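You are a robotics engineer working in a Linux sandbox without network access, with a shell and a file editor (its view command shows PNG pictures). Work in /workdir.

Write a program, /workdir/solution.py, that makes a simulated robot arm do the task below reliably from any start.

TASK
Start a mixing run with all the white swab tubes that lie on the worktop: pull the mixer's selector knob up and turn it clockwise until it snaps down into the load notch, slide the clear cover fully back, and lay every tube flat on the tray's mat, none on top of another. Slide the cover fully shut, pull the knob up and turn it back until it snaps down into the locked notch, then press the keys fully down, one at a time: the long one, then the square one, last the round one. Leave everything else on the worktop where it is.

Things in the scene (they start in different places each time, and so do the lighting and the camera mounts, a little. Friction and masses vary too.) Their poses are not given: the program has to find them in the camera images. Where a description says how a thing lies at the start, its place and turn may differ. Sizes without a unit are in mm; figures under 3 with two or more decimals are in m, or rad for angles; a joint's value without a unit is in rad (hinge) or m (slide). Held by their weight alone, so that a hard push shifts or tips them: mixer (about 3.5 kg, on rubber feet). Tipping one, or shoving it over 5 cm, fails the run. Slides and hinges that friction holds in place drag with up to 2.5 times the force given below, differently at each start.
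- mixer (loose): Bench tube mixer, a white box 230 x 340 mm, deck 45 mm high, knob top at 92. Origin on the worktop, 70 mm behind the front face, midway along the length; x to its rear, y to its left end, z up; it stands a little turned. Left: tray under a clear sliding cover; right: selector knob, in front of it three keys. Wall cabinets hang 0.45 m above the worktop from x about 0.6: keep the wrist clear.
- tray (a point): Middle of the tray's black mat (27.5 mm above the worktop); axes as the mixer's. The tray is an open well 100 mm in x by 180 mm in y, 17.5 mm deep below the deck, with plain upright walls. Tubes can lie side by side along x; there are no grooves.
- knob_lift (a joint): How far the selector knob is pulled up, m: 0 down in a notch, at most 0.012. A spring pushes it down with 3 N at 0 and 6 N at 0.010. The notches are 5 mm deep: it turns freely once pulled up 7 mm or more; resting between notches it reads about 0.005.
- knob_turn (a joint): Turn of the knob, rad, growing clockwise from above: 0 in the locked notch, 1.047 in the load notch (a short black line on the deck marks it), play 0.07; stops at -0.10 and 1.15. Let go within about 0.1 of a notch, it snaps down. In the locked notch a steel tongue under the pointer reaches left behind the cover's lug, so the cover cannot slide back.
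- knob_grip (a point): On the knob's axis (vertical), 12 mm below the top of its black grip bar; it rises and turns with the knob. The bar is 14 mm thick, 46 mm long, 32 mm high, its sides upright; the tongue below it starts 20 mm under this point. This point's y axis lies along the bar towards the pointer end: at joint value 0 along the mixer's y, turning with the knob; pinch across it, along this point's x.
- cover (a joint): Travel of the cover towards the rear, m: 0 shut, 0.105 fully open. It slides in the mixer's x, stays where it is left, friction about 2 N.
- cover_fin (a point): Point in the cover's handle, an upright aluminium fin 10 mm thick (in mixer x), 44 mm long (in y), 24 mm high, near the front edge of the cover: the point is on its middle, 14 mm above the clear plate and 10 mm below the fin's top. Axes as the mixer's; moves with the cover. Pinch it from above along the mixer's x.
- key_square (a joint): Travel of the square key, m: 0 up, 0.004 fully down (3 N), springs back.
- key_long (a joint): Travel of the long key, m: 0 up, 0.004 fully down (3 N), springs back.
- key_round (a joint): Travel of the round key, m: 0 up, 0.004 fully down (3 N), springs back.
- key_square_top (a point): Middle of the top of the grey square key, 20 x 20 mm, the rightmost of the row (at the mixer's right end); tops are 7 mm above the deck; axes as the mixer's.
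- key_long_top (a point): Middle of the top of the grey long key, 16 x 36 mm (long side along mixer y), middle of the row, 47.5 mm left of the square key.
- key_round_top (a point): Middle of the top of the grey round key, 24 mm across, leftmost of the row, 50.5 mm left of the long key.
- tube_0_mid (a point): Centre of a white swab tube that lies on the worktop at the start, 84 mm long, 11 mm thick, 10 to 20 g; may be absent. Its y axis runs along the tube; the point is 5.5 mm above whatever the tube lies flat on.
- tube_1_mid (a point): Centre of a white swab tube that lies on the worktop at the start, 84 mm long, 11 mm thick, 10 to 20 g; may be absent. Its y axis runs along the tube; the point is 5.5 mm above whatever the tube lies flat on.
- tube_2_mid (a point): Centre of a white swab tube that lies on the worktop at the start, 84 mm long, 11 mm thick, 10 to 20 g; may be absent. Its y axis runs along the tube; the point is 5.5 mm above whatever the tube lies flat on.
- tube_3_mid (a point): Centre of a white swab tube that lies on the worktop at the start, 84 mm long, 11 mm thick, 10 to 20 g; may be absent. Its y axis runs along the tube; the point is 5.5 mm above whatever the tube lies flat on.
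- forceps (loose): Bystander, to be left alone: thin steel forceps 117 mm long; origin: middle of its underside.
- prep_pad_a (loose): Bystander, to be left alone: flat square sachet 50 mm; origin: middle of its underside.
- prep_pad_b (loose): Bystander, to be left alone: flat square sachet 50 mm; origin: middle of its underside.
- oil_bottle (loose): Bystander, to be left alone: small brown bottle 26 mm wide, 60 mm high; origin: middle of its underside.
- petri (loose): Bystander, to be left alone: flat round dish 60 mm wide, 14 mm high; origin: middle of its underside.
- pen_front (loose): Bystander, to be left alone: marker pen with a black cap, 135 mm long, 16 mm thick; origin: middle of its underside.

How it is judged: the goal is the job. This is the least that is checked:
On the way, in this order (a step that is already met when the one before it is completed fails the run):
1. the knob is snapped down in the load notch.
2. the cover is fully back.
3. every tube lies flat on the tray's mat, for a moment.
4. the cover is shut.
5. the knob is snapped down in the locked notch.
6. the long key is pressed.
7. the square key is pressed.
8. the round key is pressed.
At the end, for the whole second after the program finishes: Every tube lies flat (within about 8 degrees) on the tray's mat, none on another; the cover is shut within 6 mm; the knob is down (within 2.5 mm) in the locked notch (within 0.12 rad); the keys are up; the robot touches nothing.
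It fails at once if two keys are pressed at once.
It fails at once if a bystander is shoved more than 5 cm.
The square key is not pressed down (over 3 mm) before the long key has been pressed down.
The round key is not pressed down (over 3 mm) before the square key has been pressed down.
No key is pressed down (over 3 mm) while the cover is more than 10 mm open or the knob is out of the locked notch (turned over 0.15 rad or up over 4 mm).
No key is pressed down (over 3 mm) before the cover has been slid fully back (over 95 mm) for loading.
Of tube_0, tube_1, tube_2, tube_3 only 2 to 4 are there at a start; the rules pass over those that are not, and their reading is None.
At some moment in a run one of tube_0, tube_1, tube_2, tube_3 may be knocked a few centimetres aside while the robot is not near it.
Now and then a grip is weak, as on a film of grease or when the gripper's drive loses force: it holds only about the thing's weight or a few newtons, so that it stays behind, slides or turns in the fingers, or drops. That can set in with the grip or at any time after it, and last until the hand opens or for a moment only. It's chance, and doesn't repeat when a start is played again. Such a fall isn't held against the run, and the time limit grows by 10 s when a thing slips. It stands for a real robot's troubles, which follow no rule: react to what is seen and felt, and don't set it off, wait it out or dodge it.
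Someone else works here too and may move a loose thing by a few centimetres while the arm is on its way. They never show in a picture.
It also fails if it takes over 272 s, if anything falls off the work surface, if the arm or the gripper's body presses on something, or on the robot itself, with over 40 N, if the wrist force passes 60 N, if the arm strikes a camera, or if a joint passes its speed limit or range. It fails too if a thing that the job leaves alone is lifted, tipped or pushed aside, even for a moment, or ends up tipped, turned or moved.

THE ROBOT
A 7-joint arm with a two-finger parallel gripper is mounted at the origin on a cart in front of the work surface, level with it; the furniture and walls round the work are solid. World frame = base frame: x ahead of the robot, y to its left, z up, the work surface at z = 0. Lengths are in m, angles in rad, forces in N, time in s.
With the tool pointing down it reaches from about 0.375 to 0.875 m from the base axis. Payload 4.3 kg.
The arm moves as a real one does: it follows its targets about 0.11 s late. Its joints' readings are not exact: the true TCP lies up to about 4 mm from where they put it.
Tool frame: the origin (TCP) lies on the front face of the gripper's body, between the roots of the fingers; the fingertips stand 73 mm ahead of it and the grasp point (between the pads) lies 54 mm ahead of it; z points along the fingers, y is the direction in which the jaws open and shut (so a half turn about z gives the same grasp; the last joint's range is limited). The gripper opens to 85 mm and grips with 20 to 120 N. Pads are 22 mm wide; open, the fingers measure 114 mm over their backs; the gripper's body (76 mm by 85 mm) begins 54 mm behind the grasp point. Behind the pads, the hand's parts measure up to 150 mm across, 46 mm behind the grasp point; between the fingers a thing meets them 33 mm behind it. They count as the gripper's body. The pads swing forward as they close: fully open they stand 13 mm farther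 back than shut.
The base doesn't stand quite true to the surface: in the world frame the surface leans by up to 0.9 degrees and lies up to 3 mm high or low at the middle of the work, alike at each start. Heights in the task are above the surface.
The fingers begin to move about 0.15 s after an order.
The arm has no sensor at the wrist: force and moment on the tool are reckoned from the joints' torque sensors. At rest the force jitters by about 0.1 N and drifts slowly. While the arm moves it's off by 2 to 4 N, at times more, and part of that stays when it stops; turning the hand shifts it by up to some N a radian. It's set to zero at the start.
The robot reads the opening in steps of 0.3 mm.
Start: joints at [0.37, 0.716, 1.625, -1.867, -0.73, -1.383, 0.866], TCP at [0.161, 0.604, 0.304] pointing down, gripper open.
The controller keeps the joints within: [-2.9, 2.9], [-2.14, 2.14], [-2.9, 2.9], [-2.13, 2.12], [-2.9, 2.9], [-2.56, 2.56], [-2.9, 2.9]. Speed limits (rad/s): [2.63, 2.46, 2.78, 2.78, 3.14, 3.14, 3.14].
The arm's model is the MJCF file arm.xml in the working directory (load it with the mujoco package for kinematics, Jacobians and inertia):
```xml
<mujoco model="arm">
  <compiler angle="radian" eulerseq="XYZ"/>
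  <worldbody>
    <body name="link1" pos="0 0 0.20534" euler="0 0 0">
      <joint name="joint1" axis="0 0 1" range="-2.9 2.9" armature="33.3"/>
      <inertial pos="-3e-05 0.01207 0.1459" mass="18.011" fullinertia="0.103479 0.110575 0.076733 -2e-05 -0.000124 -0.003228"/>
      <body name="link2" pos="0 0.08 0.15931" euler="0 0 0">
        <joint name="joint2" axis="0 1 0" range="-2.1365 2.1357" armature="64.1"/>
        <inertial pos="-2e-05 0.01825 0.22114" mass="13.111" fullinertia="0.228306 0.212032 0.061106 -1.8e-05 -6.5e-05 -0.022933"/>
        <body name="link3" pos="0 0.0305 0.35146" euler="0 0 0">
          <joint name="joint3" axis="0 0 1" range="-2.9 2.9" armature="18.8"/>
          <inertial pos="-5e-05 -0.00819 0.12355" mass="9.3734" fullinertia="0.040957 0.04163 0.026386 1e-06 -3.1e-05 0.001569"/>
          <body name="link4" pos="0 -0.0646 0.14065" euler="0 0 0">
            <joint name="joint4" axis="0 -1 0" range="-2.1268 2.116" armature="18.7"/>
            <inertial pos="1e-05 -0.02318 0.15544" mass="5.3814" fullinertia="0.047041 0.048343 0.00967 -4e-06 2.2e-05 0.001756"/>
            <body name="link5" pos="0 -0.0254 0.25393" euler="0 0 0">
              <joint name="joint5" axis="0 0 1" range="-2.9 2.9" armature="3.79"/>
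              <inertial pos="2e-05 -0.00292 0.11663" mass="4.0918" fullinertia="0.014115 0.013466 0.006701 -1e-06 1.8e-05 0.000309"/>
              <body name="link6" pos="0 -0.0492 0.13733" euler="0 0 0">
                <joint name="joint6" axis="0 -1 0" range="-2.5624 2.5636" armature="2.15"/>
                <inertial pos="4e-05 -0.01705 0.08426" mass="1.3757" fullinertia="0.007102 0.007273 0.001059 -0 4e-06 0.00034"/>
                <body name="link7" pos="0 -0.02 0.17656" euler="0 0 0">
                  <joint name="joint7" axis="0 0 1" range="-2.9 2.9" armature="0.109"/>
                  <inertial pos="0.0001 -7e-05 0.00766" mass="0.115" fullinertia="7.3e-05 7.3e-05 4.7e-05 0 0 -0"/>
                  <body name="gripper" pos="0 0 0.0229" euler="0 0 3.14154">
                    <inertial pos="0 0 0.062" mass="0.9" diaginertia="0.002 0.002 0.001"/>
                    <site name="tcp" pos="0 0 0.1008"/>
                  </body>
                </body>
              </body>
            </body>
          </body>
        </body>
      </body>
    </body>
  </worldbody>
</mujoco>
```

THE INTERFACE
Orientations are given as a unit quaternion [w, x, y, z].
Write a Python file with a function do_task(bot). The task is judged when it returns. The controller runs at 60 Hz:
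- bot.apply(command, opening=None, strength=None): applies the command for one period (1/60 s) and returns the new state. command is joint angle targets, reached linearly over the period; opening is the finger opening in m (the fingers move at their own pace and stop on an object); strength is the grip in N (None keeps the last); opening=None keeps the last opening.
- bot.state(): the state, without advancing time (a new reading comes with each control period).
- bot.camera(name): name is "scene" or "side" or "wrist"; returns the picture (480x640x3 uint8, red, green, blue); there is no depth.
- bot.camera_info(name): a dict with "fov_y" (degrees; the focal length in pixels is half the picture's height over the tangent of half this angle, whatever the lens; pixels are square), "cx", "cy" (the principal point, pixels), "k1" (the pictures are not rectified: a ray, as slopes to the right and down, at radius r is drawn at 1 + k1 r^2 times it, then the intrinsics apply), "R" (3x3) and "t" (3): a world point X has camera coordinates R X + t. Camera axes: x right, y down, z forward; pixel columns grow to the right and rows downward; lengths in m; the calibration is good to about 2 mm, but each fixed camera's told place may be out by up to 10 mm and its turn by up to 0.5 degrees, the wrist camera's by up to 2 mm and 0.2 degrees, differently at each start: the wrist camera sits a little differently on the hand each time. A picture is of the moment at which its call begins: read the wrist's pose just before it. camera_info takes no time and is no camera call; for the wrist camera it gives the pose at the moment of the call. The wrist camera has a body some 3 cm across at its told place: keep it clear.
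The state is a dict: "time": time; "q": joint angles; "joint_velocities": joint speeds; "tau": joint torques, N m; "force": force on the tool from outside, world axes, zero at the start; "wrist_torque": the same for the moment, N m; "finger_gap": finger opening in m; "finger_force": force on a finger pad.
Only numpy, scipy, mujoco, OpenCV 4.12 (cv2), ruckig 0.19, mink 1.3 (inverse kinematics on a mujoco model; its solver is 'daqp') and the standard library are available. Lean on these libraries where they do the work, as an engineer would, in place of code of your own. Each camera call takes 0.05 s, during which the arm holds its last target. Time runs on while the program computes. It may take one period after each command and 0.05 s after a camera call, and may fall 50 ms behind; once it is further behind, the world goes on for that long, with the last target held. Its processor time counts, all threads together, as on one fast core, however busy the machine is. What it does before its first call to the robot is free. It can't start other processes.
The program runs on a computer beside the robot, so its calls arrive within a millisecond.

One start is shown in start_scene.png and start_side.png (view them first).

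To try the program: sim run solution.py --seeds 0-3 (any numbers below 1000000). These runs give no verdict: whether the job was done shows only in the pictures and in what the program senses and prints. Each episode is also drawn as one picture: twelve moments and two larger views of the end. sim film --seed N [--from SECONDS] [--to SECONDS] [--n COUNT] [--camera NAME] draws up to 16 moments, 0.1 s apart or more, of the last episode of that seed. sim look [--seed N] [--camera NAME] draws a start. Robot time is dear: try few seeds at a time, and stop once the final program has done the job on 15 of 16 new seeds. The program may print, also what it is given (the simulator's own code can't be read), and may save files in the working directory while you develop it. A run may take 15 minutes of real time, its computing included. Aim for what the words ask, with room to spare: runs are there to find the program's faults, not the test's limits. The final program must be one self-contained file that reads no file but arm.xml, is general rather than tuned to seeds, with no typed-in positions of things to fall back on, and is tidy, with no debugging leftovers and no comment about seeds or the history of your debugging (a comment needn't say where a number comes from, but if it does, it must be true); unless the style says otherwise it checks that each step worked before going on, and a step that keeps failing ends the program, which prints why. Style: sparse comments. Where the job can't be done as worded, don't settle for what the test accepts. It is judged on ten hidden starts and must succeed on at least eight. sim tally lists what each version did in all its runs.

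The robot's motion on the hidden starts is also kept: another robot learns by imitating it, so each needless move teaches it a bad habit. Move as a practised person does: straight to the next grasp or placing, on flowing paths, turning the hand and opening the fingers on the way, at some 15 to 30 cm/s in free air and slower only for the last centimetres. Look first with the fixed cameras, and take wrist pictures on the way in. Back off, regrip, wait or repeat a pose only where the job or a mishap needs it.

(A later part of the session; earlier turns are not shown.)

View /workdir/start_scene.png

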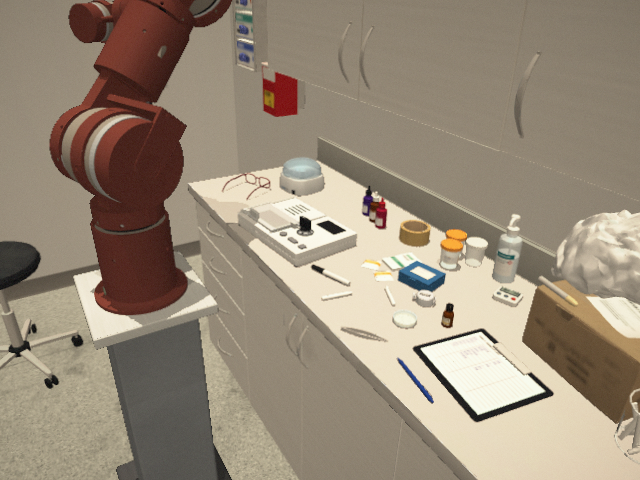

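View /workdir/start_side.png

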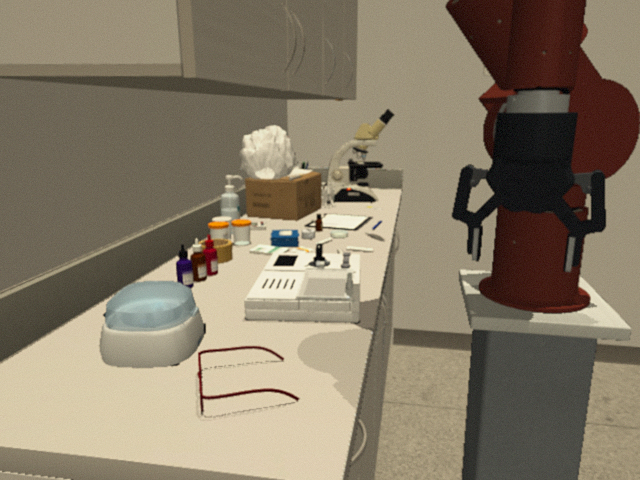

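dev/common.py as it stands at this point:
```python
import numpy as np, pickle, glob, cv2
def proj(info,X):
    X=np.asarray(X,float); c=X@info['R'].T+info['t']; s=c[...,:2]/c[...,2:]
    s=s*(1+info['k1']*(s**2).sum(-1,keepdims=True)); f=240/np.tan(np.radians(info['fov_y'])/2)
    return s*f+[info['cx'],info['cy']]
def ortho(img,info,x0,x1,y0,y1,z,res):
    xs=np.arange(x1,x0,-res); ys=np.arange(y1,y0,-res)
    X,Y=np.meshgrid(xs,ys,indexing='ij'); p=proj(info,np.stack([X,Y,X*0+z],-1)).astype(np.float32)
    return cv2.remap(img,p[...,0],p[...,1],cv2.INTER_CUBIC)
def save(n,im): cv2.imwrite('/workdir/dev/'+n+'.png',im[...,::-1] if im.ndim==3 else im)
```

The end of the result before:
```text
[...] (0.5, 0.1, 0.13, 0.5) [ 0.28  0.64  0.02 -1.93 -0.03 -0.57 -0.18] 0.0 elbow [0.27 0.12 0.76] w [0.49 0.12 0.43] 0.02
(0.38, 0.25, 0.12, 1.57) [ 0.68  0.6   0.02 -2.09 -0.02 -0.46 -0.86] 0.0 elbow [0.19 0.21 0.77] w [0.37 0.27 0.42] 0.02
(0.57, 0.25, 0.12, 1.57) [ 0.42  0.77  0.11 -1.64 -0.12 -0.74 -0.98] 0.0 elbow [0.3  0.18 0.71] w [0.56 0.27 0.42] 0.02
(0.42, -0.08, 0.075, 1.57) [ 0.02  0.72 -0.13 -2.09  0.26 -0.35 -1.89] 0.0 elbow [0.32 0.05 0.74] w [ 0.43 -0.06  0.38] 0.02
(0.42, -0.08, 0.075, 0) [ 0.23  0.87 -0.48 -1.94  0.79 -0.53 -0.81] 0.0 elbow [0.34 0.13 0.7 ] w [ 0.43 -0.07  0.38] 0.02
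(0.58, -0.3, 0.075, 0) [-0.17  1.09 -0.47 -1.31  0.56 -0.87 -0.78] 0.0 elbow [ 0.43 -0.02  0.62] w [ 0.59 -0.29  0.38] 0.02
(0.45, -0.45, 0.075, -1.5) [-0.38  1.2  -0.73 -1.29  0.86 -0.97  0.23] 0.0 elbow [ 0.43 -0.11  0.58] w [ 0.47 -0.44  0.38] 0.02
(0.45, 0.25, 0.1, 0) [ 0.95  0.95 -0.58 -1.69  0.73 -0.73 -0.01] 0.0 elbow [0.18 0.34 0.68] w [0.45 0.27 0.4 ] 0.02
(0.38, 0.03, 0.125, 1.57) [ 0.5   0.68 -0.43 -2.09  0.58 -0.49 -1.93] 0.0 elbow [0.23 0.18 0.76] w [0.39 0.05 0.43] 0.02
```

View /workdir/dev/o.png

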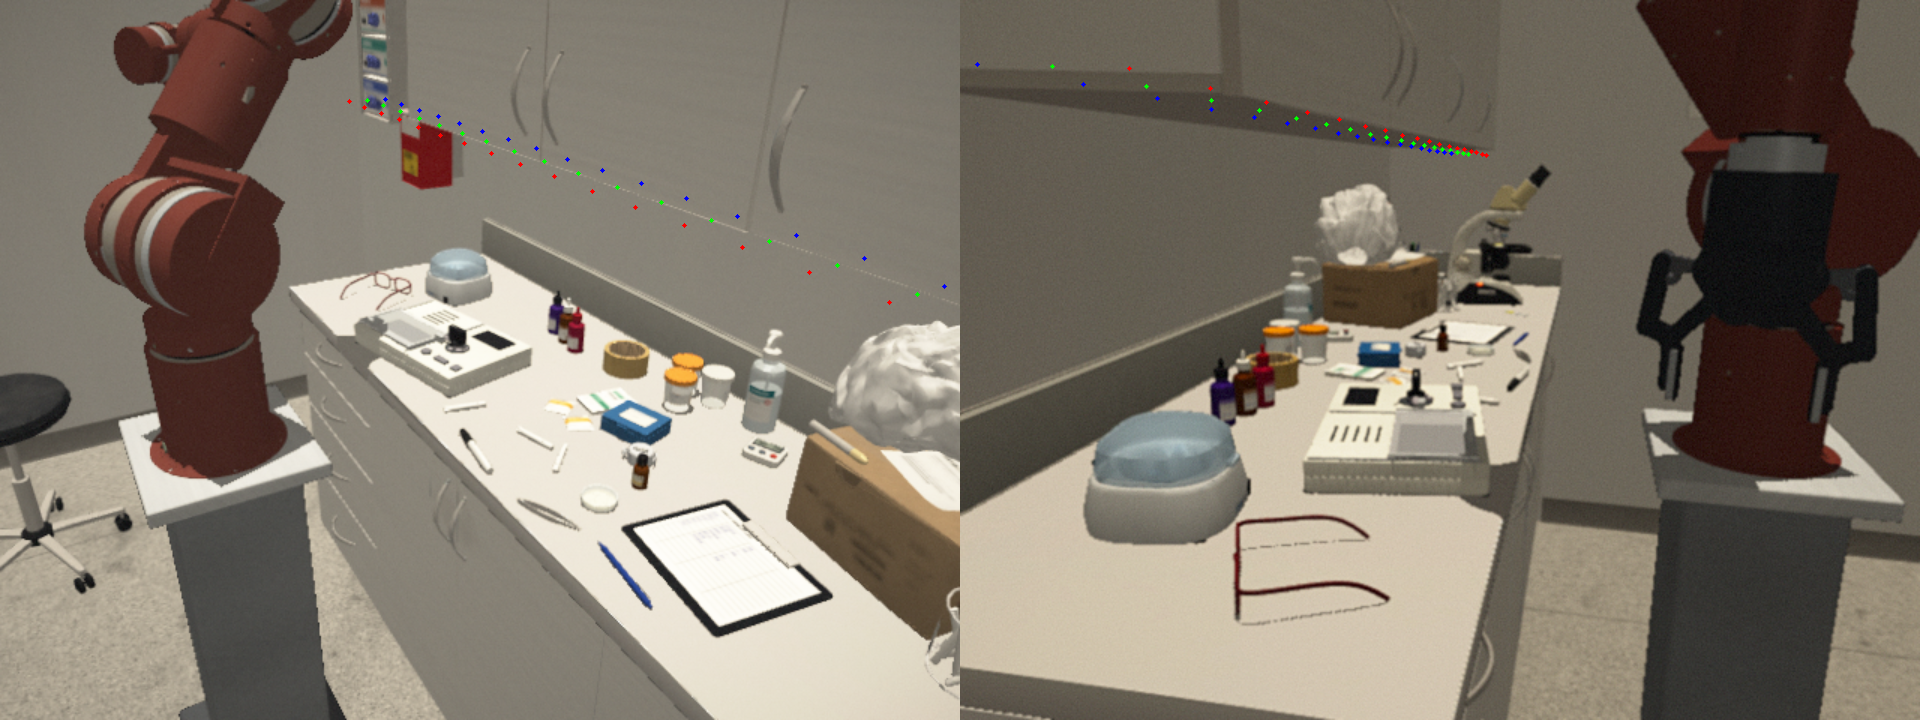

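```bash
cd /workdir && cat > dev/p1.py <<'E'
import numpy as np, pickle, time, mujoco, mink
from scipy.spatial.transform import Rotation as Rot
m=mujoco.MjModel.from_xml_path('arm.xml')
def do_task(bot):
    s=bot.state();cfg=mink.Configuration(m);cfg.update(s['q'])
    ft=mink.FrameTask('tcp','site',1,0.3);pt=mink.PostureTask(m,1e-3)
    lim=[mink.ConfigurationLimit(m,min_distance_from_limits=0.04)]
    cur=np.array([*cfg.data.site_xpos[0],1.311]);L=[];shots=[]
    def snap(tag,cams=('wrist',)):
        for c in cams: shots.append(dict(tag=tag,cam=c,s=bot.state(),info=bot.camera_info(c),img=bot.camera(c)))
    def go(tg,T,op=None,mid=False):
        nonlocal cur
        n=int(T*60)
        for i in range(n+20):
            u=min(1,(i+1)/n);x=cur+(np.array(tg)-cur)*(10*u**3-15*u**4+6*u**5)
            R=Rot.from_euler('z',x[3]).as_matrix()@np.diag([1,-1,-1.])
            ft.set_target(mink.SE3.from_rotation_and_translation(mink.SO3.from_matrix(R),x[:3]));pt.set_target(cfg.q)
            for _ in range(2): cfg.integrate_inplace(mink.solve_ik(cfg,[ft,pt],1/60,'daqp',limits=lim),1/60)
            L.append((cfg.q.copy(),bot.apply(cfg.q,op)))
            if mid and i==int(n*.65): snap('mid')
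        cur=np.array(tg)
    snap('start',('scene','side','wrist'))
    go((.45,.15,.33,1.57),2.5,mid=True);snap('high',('scene','side','wrist'))
    go((.48,.12,.2,1.57),1.2,.04);snap('low',('scene','side','wrist'))
    go((.45,.22,.2,1.57),1,.03);snap('low2')
    go((.44,.2,.21,0),1.5,.0105);snap('low3',('scene','side','wrist'))
    go((.45,-.25,.3,1.57),2.5,.03,mid=True);snap('tubes',('scene','side','wrist'))
    go((.48,-.25,.18,0),1.5,.0);snap('tubes2',('scene','side','wrist'))
    pickle.dump((shots,L),open('/workdir/dev/p1_%d.pkl'%time.time_ns(),'wb'))
E
sim run dev/p1.py --seeds 0; sim run dev/p1.py --seeds 1;  sim run dev/p1.py --seeds 4; cd dev; cat > c.py <<'E'
from common import *
for k,f in enumerate(sorted(glob.glob('p1_*.pkl'))):
    S,L=pickle.load(open(f,'rb'))
    w=[s['img'] for s in S if s['cam']=='wrist']
    save('w%d'%k,np.vstack([np.hstack(w[i:i+3]) for i in (0,3,6)]))
    if k==0:
        w=[s['img'] for s in S if s['cam']!='wrist' and s['tag'] in('low','low3','tubes2')]
        save('f',np.vstack([np.hstack(w[0::2]),np.hstack(w[1::2])]))
E
python c.py
```

View /workdir/dev/w0.png

View /workdir/dev/f.png

```text
seed 0: ran (14.55 s)
  peaks (forces smoothed over 0.04 s; joint_speed as a share of its limit): {'wrist_N': 6.79, 'joint_speed': 1.01}
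seed 0 drawn, picture: /workdir/pics/film_9_0.png
1 run
seed 1: ran (14.55 s)
  peaks (forces smoothed over 0.04 s; joint_speed as a share of its limit): {'wrist_N': 6.79, 'joint_speed': 1.01}
seed 1 drawn, picture: /workdir/pics/film_10_1.png
1 run
seed 4: ran (14.55 s)
  peaks (forces smoothed over 0.04 s; joint_speed as a share of its limit): {'wrist_N': 6.79, 'joint_speed': 1.01}
seed 4 drawn, picture: /workdir/pics/film_11_4.png
1 run
```

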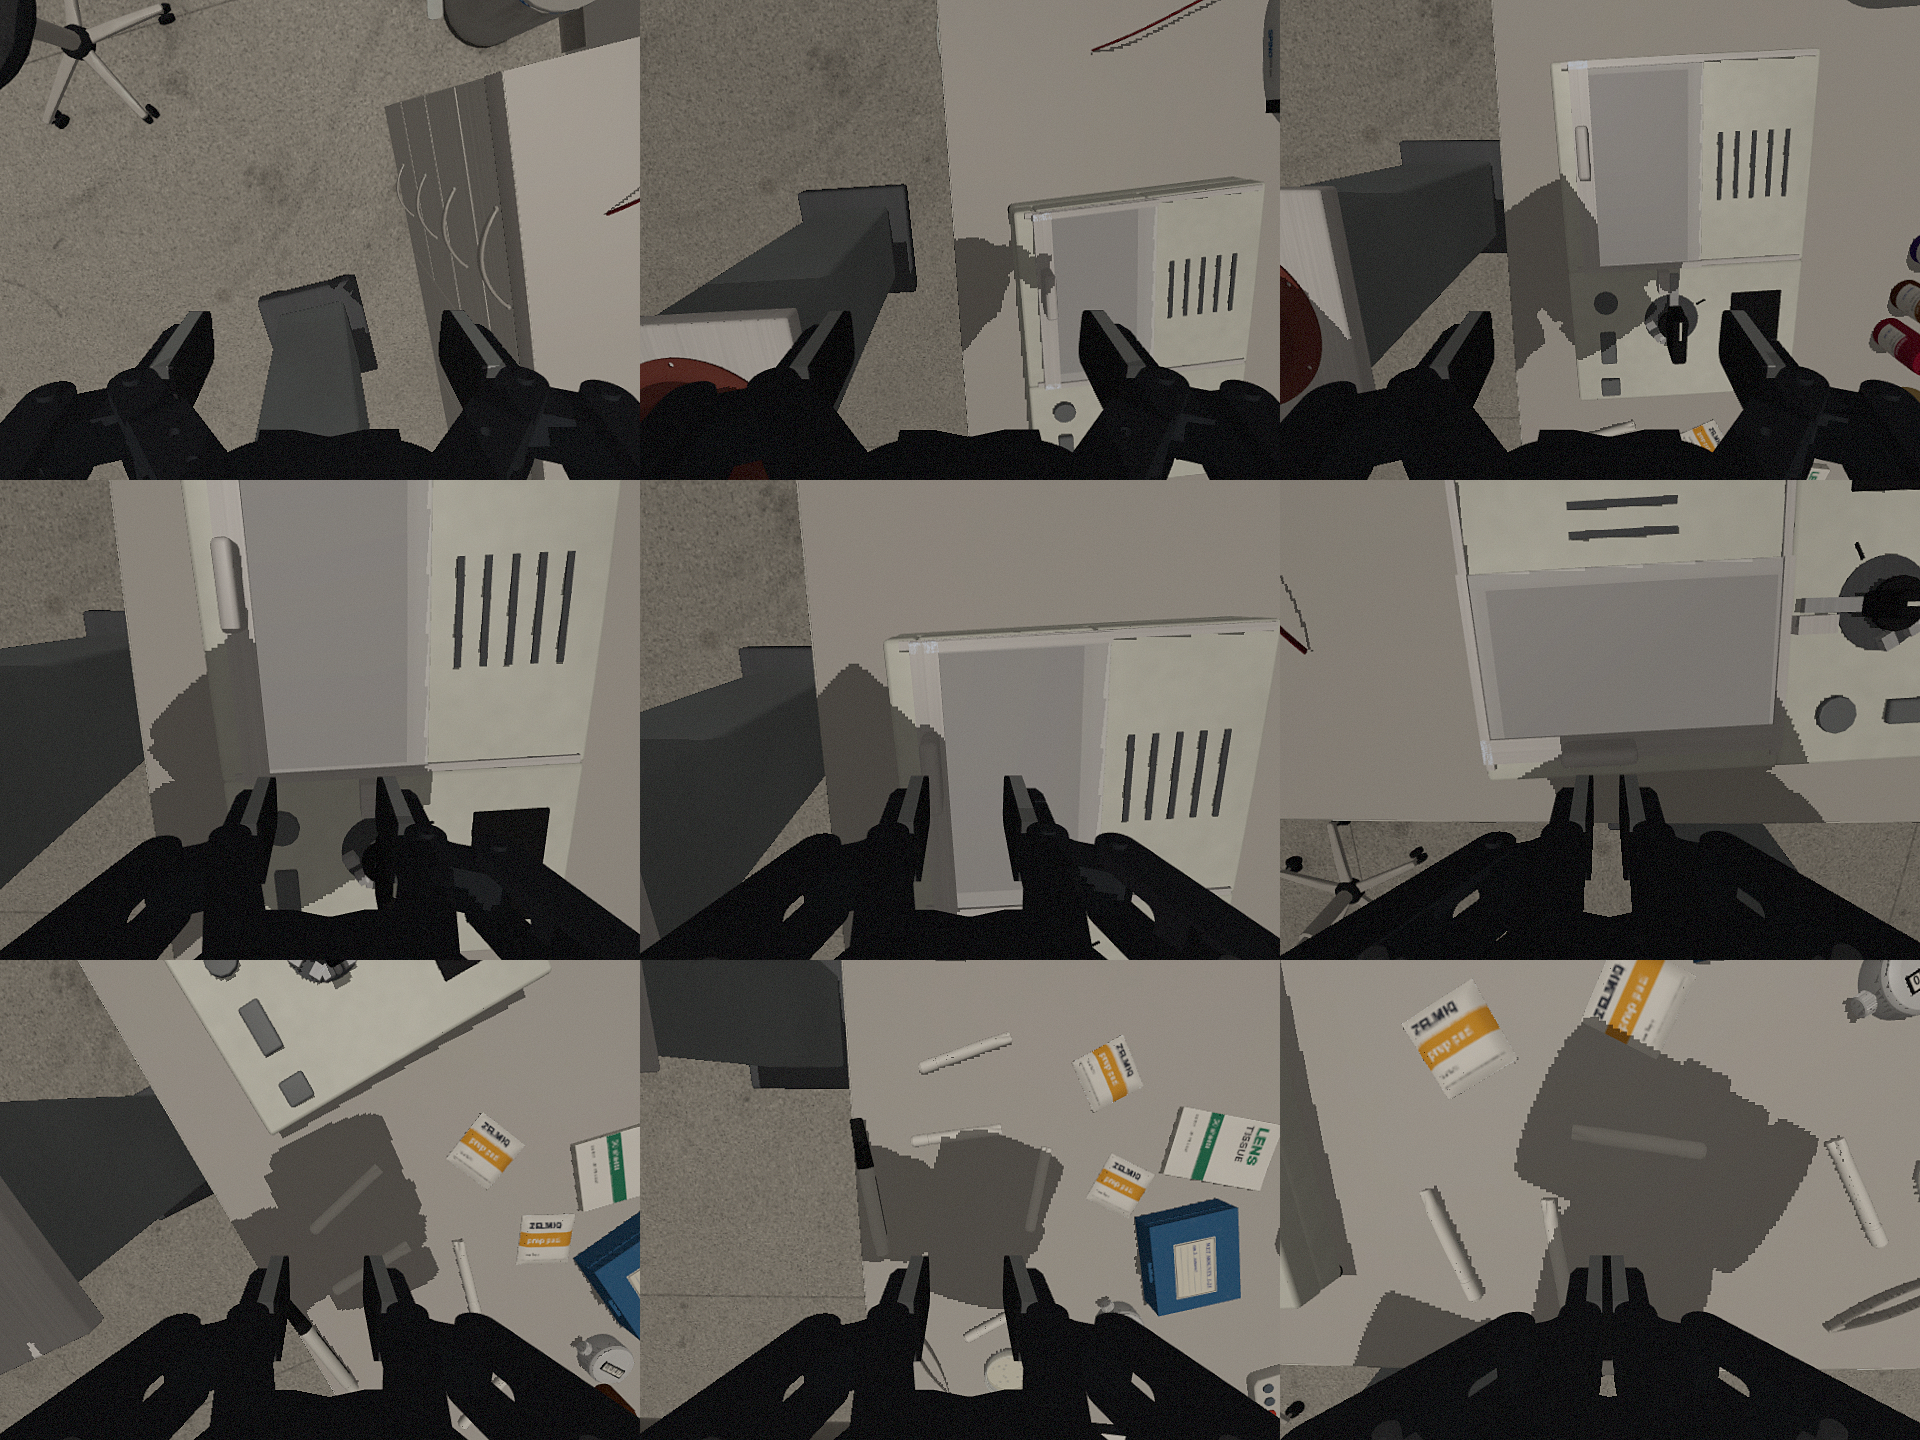

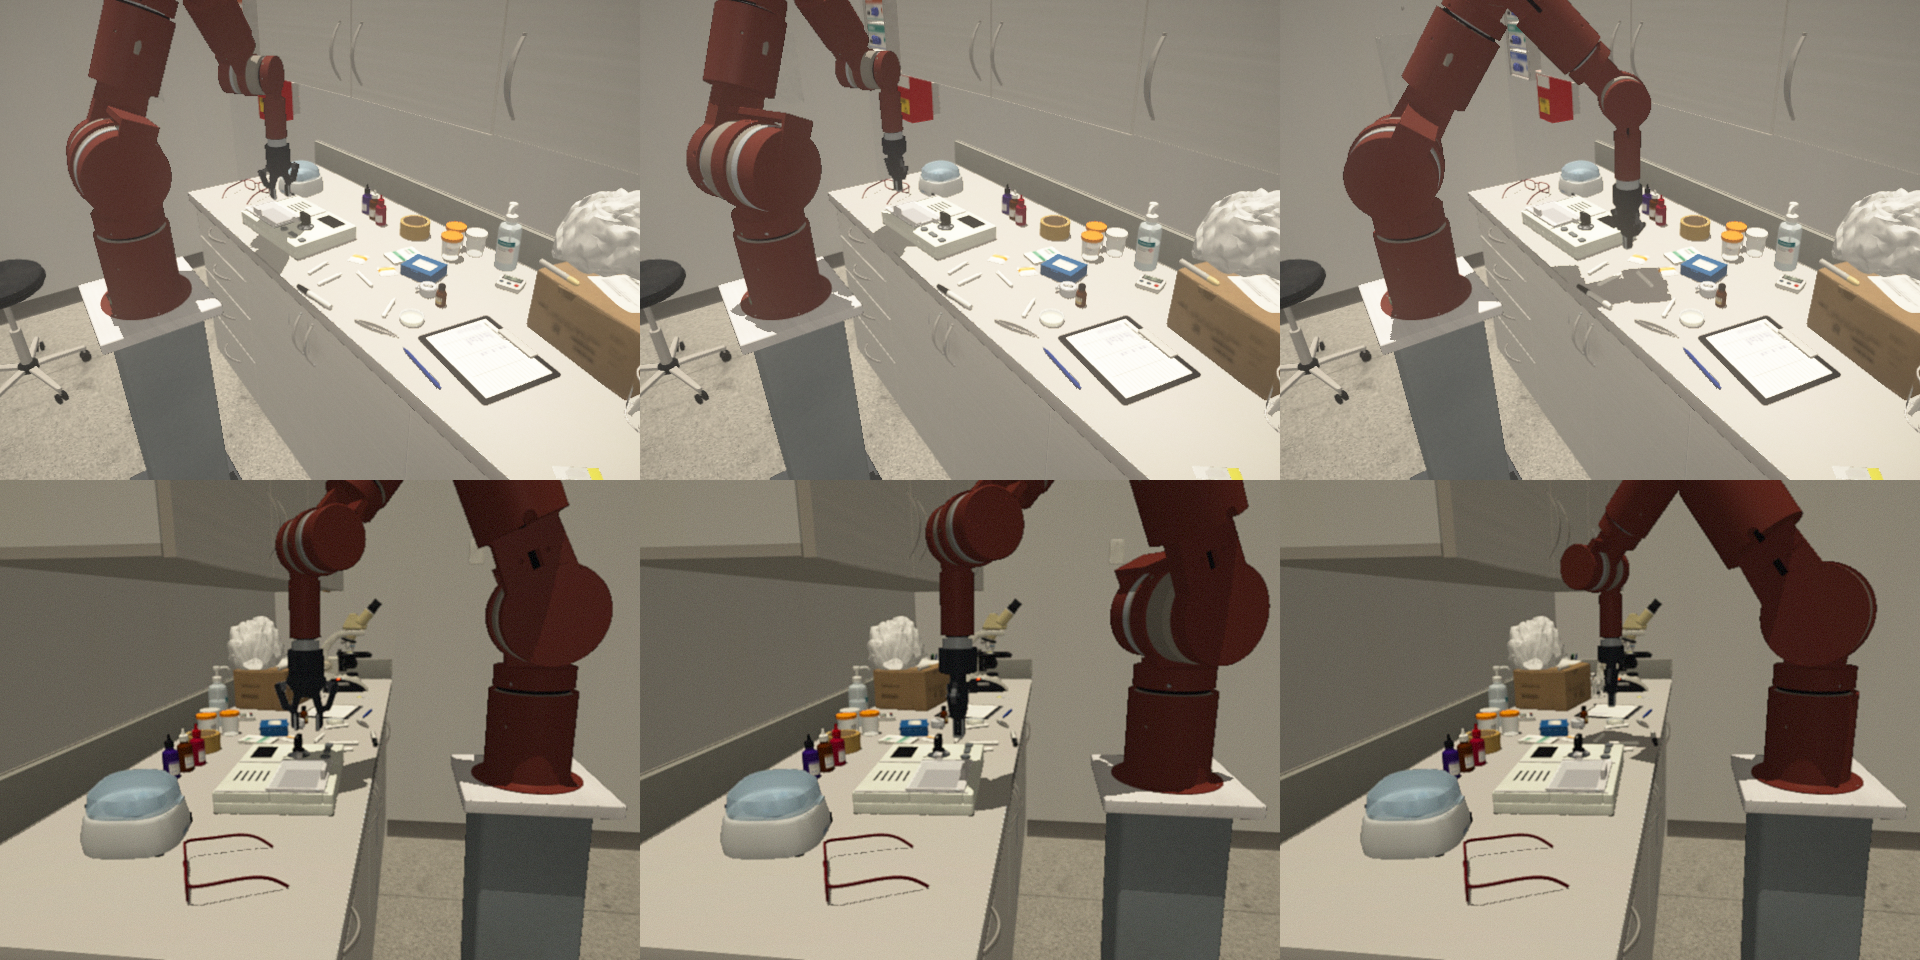

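View /workdir/dev/w1.png

View /workdir/dev/w2.png

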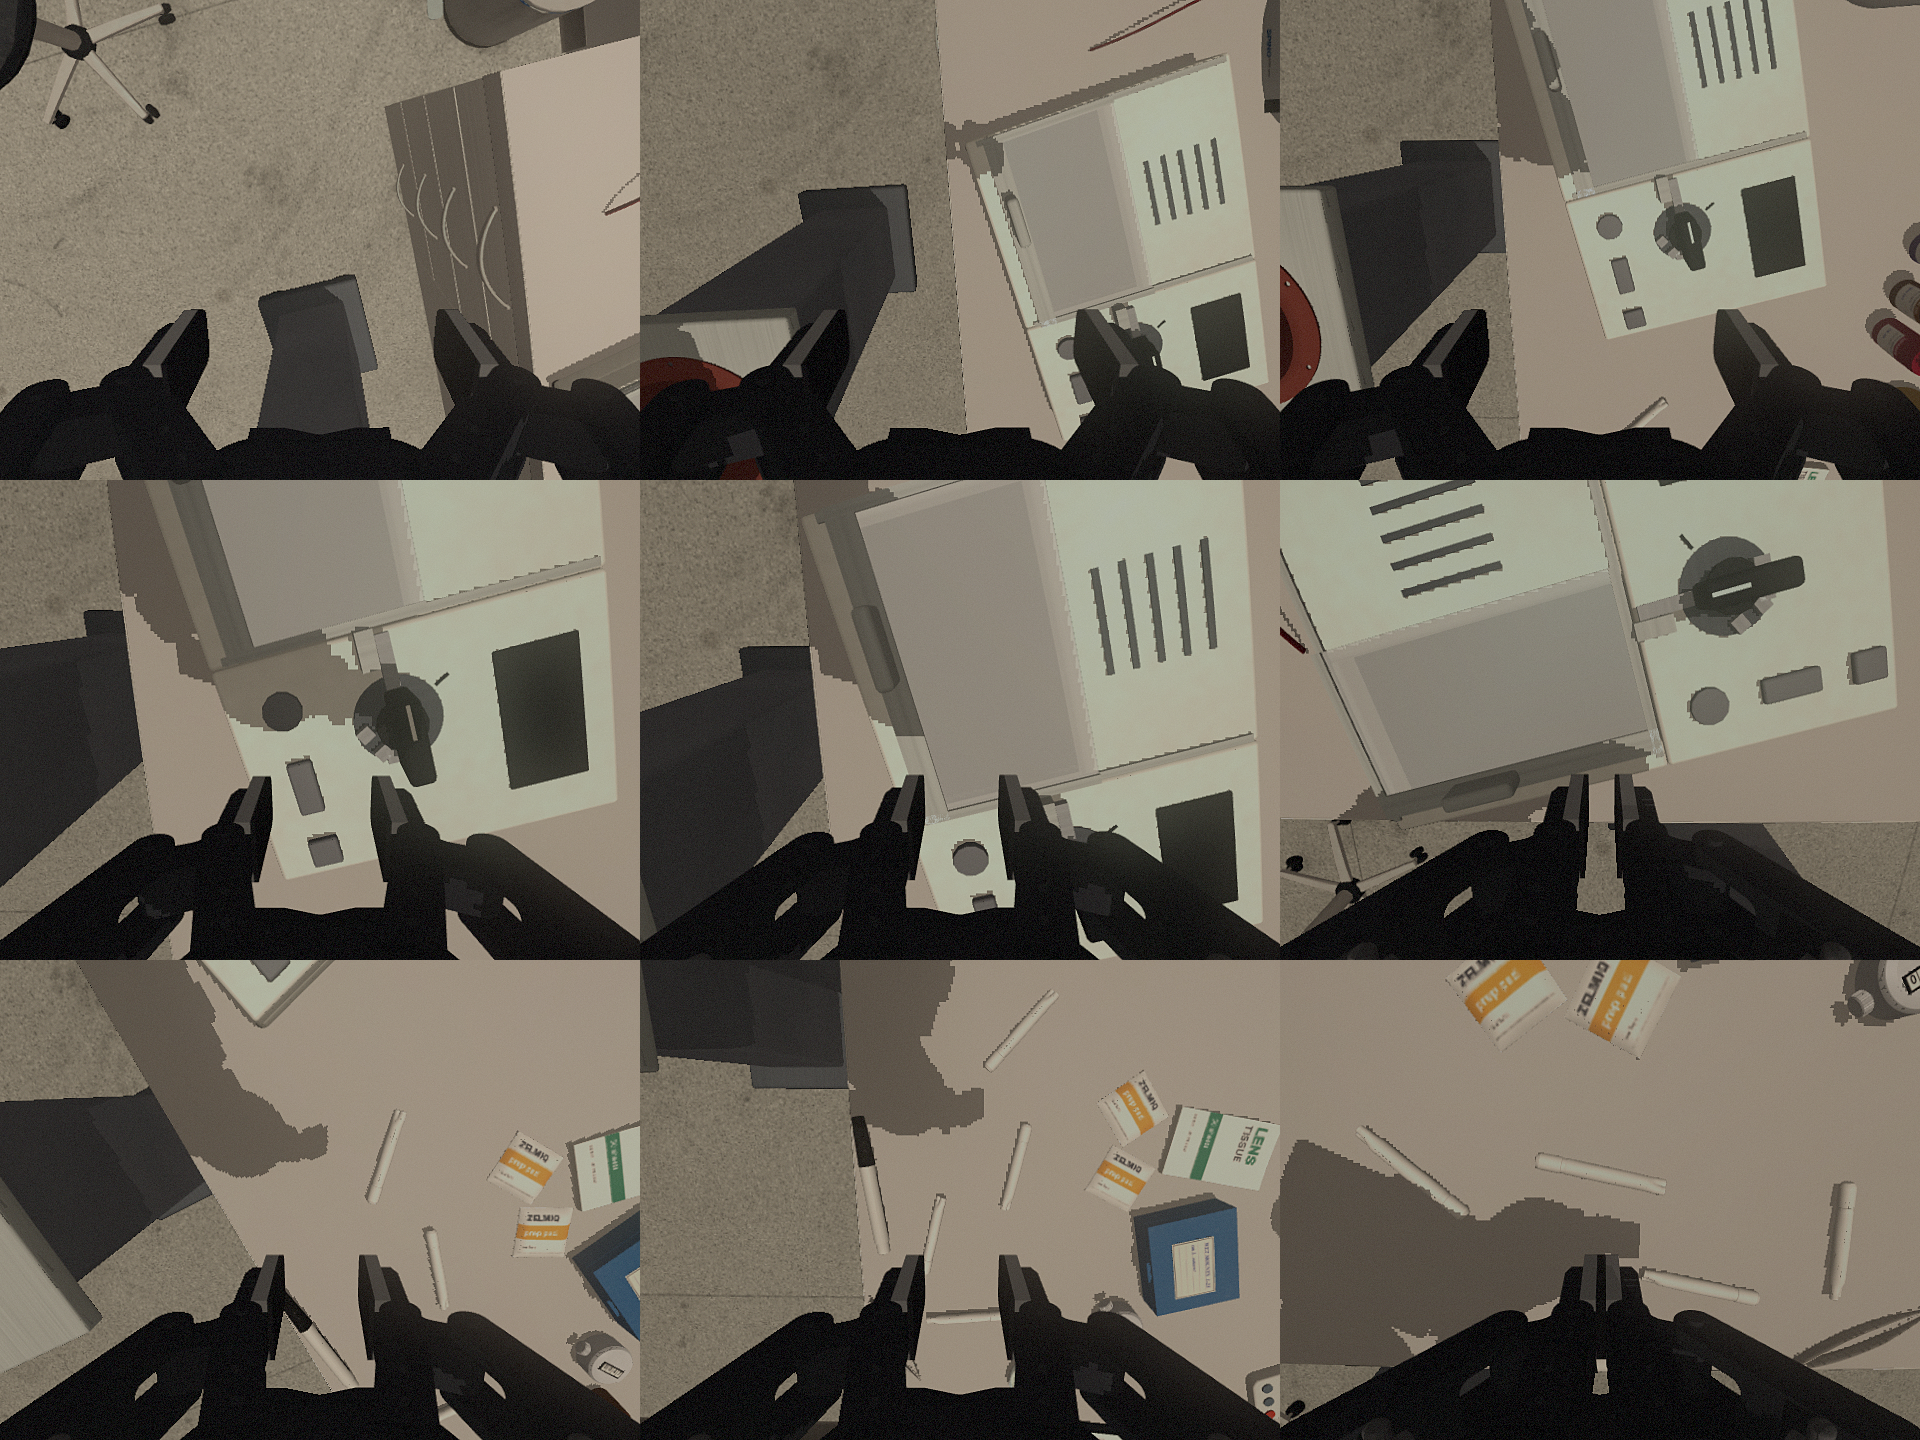

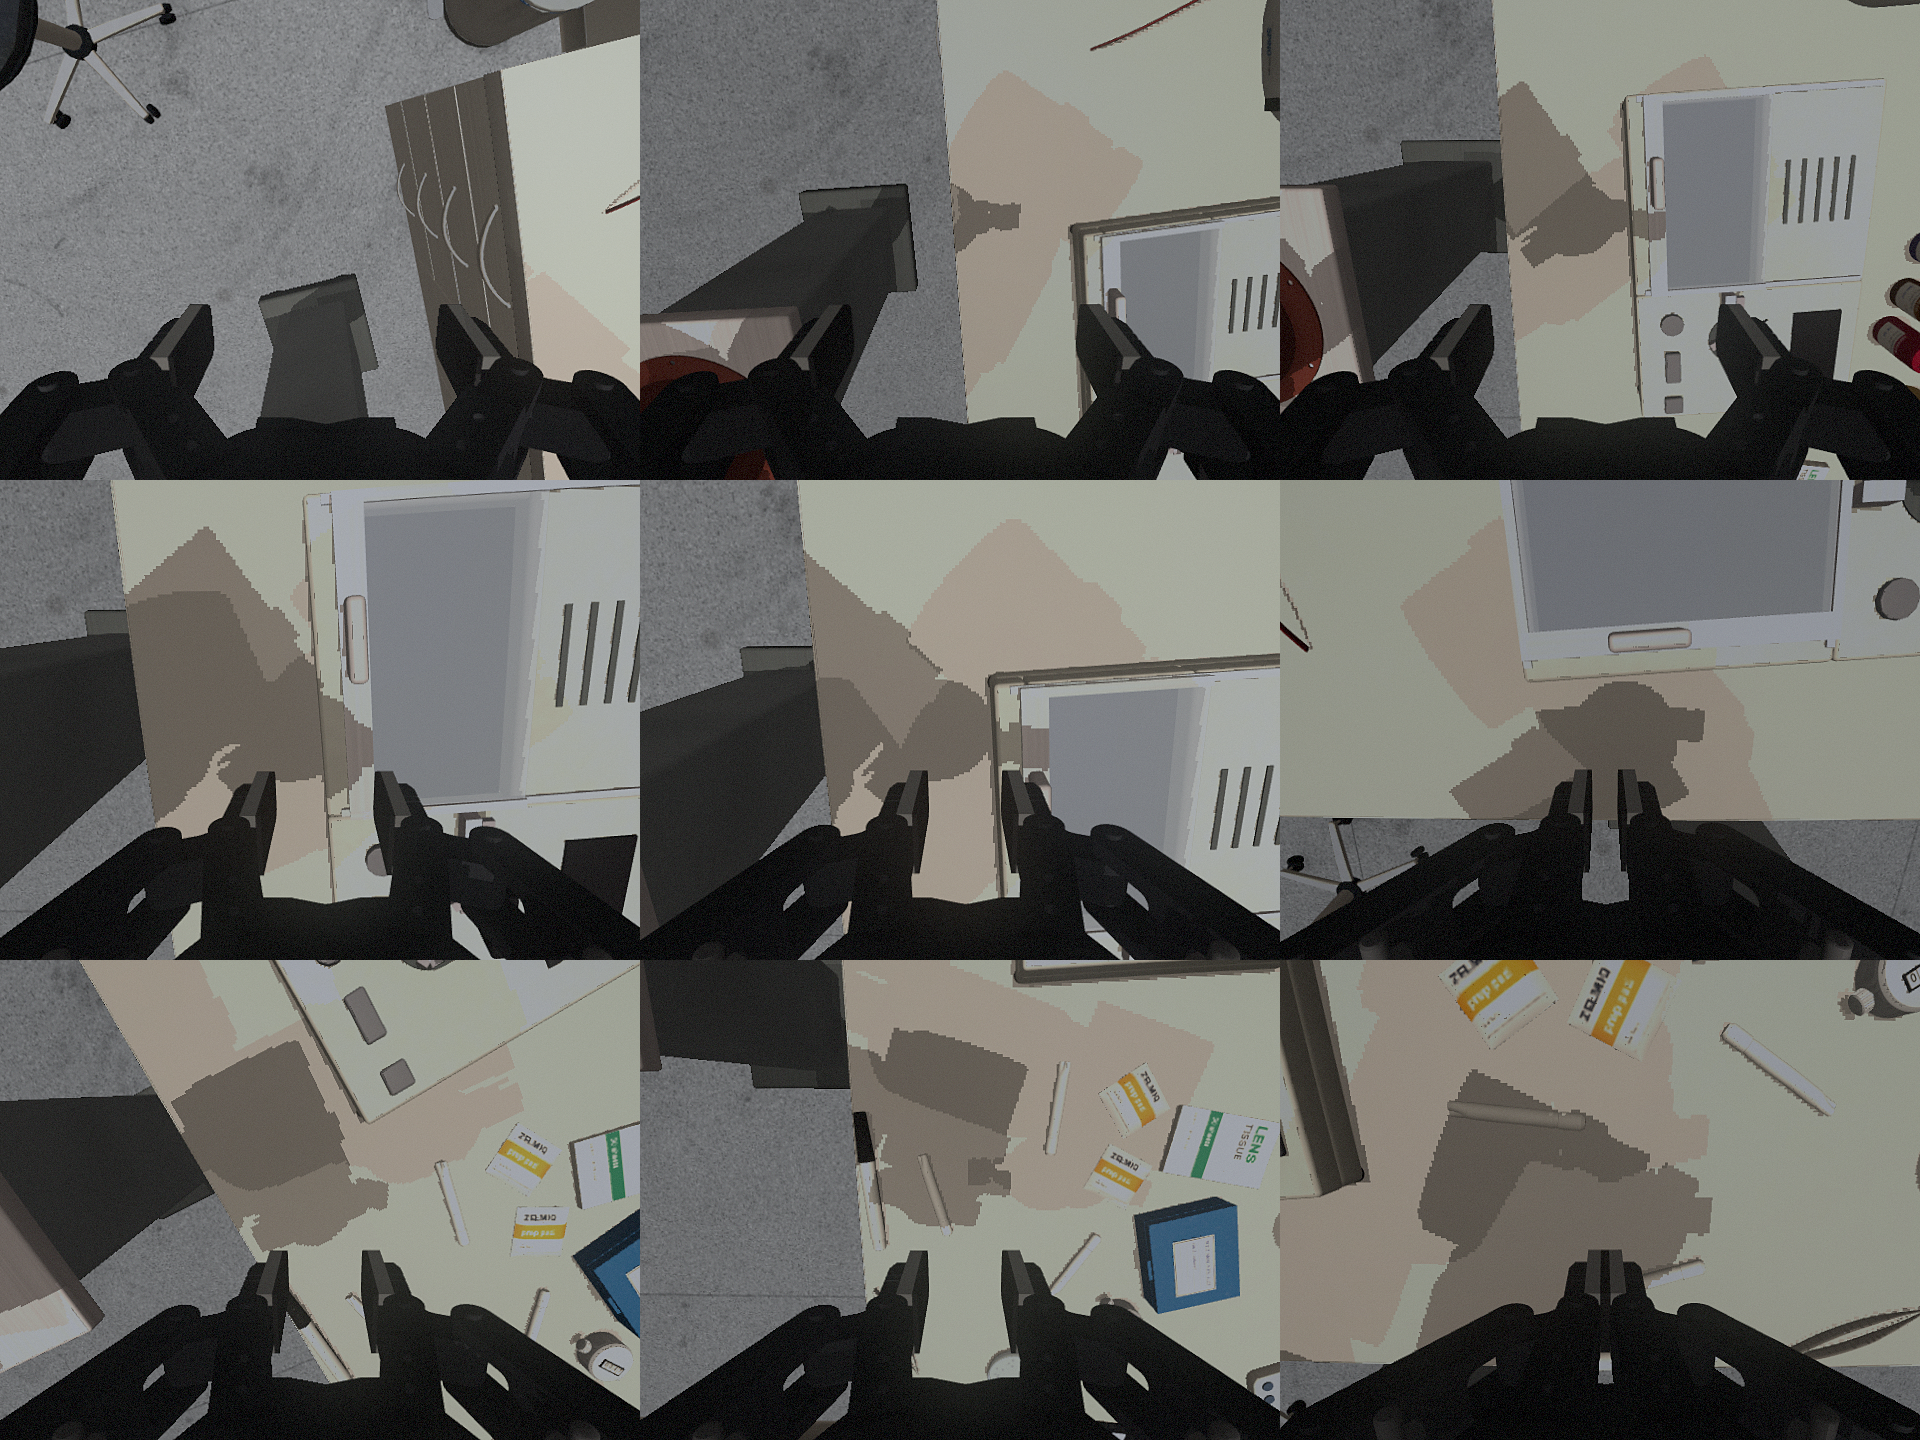

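```bash
cd /workdir/dev && cat >> common.py <<'E'
def ray(info,uv):
    f=240/np.tan(np.radians(info['fov_y'])/2); d=(np.asarray(uv,float)-[info['cx'],info['cy']])/f; s=d.copy()
    for _ in range(5): s=d/(1+info['k1']*(s**2).sum(-1,keepdims=True))
    return -info['R'].T@info['t'], np.concatenate([s,np.ones(s.shape[:-1]+(1,))],-1)@info['R']
def back(info,uv,z):
    o,d=ray(info,uv); return o+d*((z-o[2])/d[...,2:])
def tri(obs):
    A=0;b=0
    for i,uv in obs:
        o,d=ray(i,uv);d=d/np.linalg.norm(d);P=np.eye(3)-np.outer(d,d);A=A+P;b=b+P@o
    return np.linalg.solve(A,b)
def mortho(img,info,pose,x0,x1,y0,y1,z,res):
    X,Y=np.meshgrid(np.arange(x1,x0,-res),np.arange(y1,y0,-res),indexing='ij');c,s=np.cos(pose[3]),np.sin(pose[3])
    p=proj(info,np.stack([pose[0]+c*X-s*Y,pose[1]+s*X+c*Y,X*0+z+pose[2]],-1)).astype(np.float32)
    return cv2.remap(img,p[...,0],p[...,1],cv2.INTER_CUBIC)
def P1():
    return [[s for s in pickle.load(open(f,'rb'))[0] if s['cam']=='wrist'] for f in sorted(glob.glob('p1_*.pkl'))]
E
cat > d.py <<'E'
from common import *
W=P1();w=W[1]
for n,obs in dict(disp_fl=[(2,(461,188)),(3,(492,172)),(4,(516,328))],disp_rl=[(2,(514,176)),(3,(578,150)),(4,(591,311))],round=[(2,(329,226)),(3,(282,231)),(4,(330,378)),(5,(429,226))],fr=[(2,(328,339)),(3,(286,399)),(5,(617,226))],vent=[(2,(410,12)),(4,(453,89)),(5,(123,114))],rr=[(2,(546,286)),(3,(617,320))]).items():
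    print(n,tri([(w[i]['info'],uv) for i,uv in obs]).round(4))
a=back(w[3]['info'],(286,399),.045);b=back(w[3]['info'],(617,320),.045);print(a,b,np.linalg.norm(a-b));yaw=np.arctan2(*(b-a)[1::-1]);print(yaw)
c,s=np.cos(yaw),np.sin(yaw);o=a[:2]+np.array([[c,-s],[s,c]])@[.07,.17];print(o)
pose=[*o,0,yaw]
ims=[]
for i in (2,3,4,5):
    im=mortho(w[i]['img'],w[i]['info'],pose,-.08,.17,-.18,.18,.045,.0004)
    im=np.clip(im*1.3,0,255).astype(np.uint8)
    for x in np.arange(-.06,.17,.02): r=int((.17-x)/.0004);cv2.line(im,(0,r),(15,r),(255,0,0));cv2.putText(im,'%d'%round(x*1e3),(16,r+4),0,.4,(255,0,0))
    for y in np.arange(-.16,.17,.02): r=int((.18-y)/.0004);cv2.line(im,(r,0),(r,15),(255,0,0));cv2.putText(im,'%d'%round(y*1e3),(r-10,28),0,.4,(255,0,0))
    ims.append(im)
save('o',np.vstack([np.hstack(ims[:2]),np.hstack(ims[2:])]))
E
python d.py
```

View /workdir/dev/o.png

```text
disp_fl [0.5762 0.1659 0.0461]
disp_rl [0.624  0.178  0.0466]
round [0.4544 0.1338 0.0545]
fr [0.4534 0.0132 0.0495]
vent [0.5179 0.3103 0.056 ]
rr [0.6754 0.067  0.0422]
[0.45297607 0.00848954 0.045     ] [0.67320175 0.06901378 0.045     ] 0.22839118437931835
0.26820652988653393
[0.47542298 0.19096183]
```

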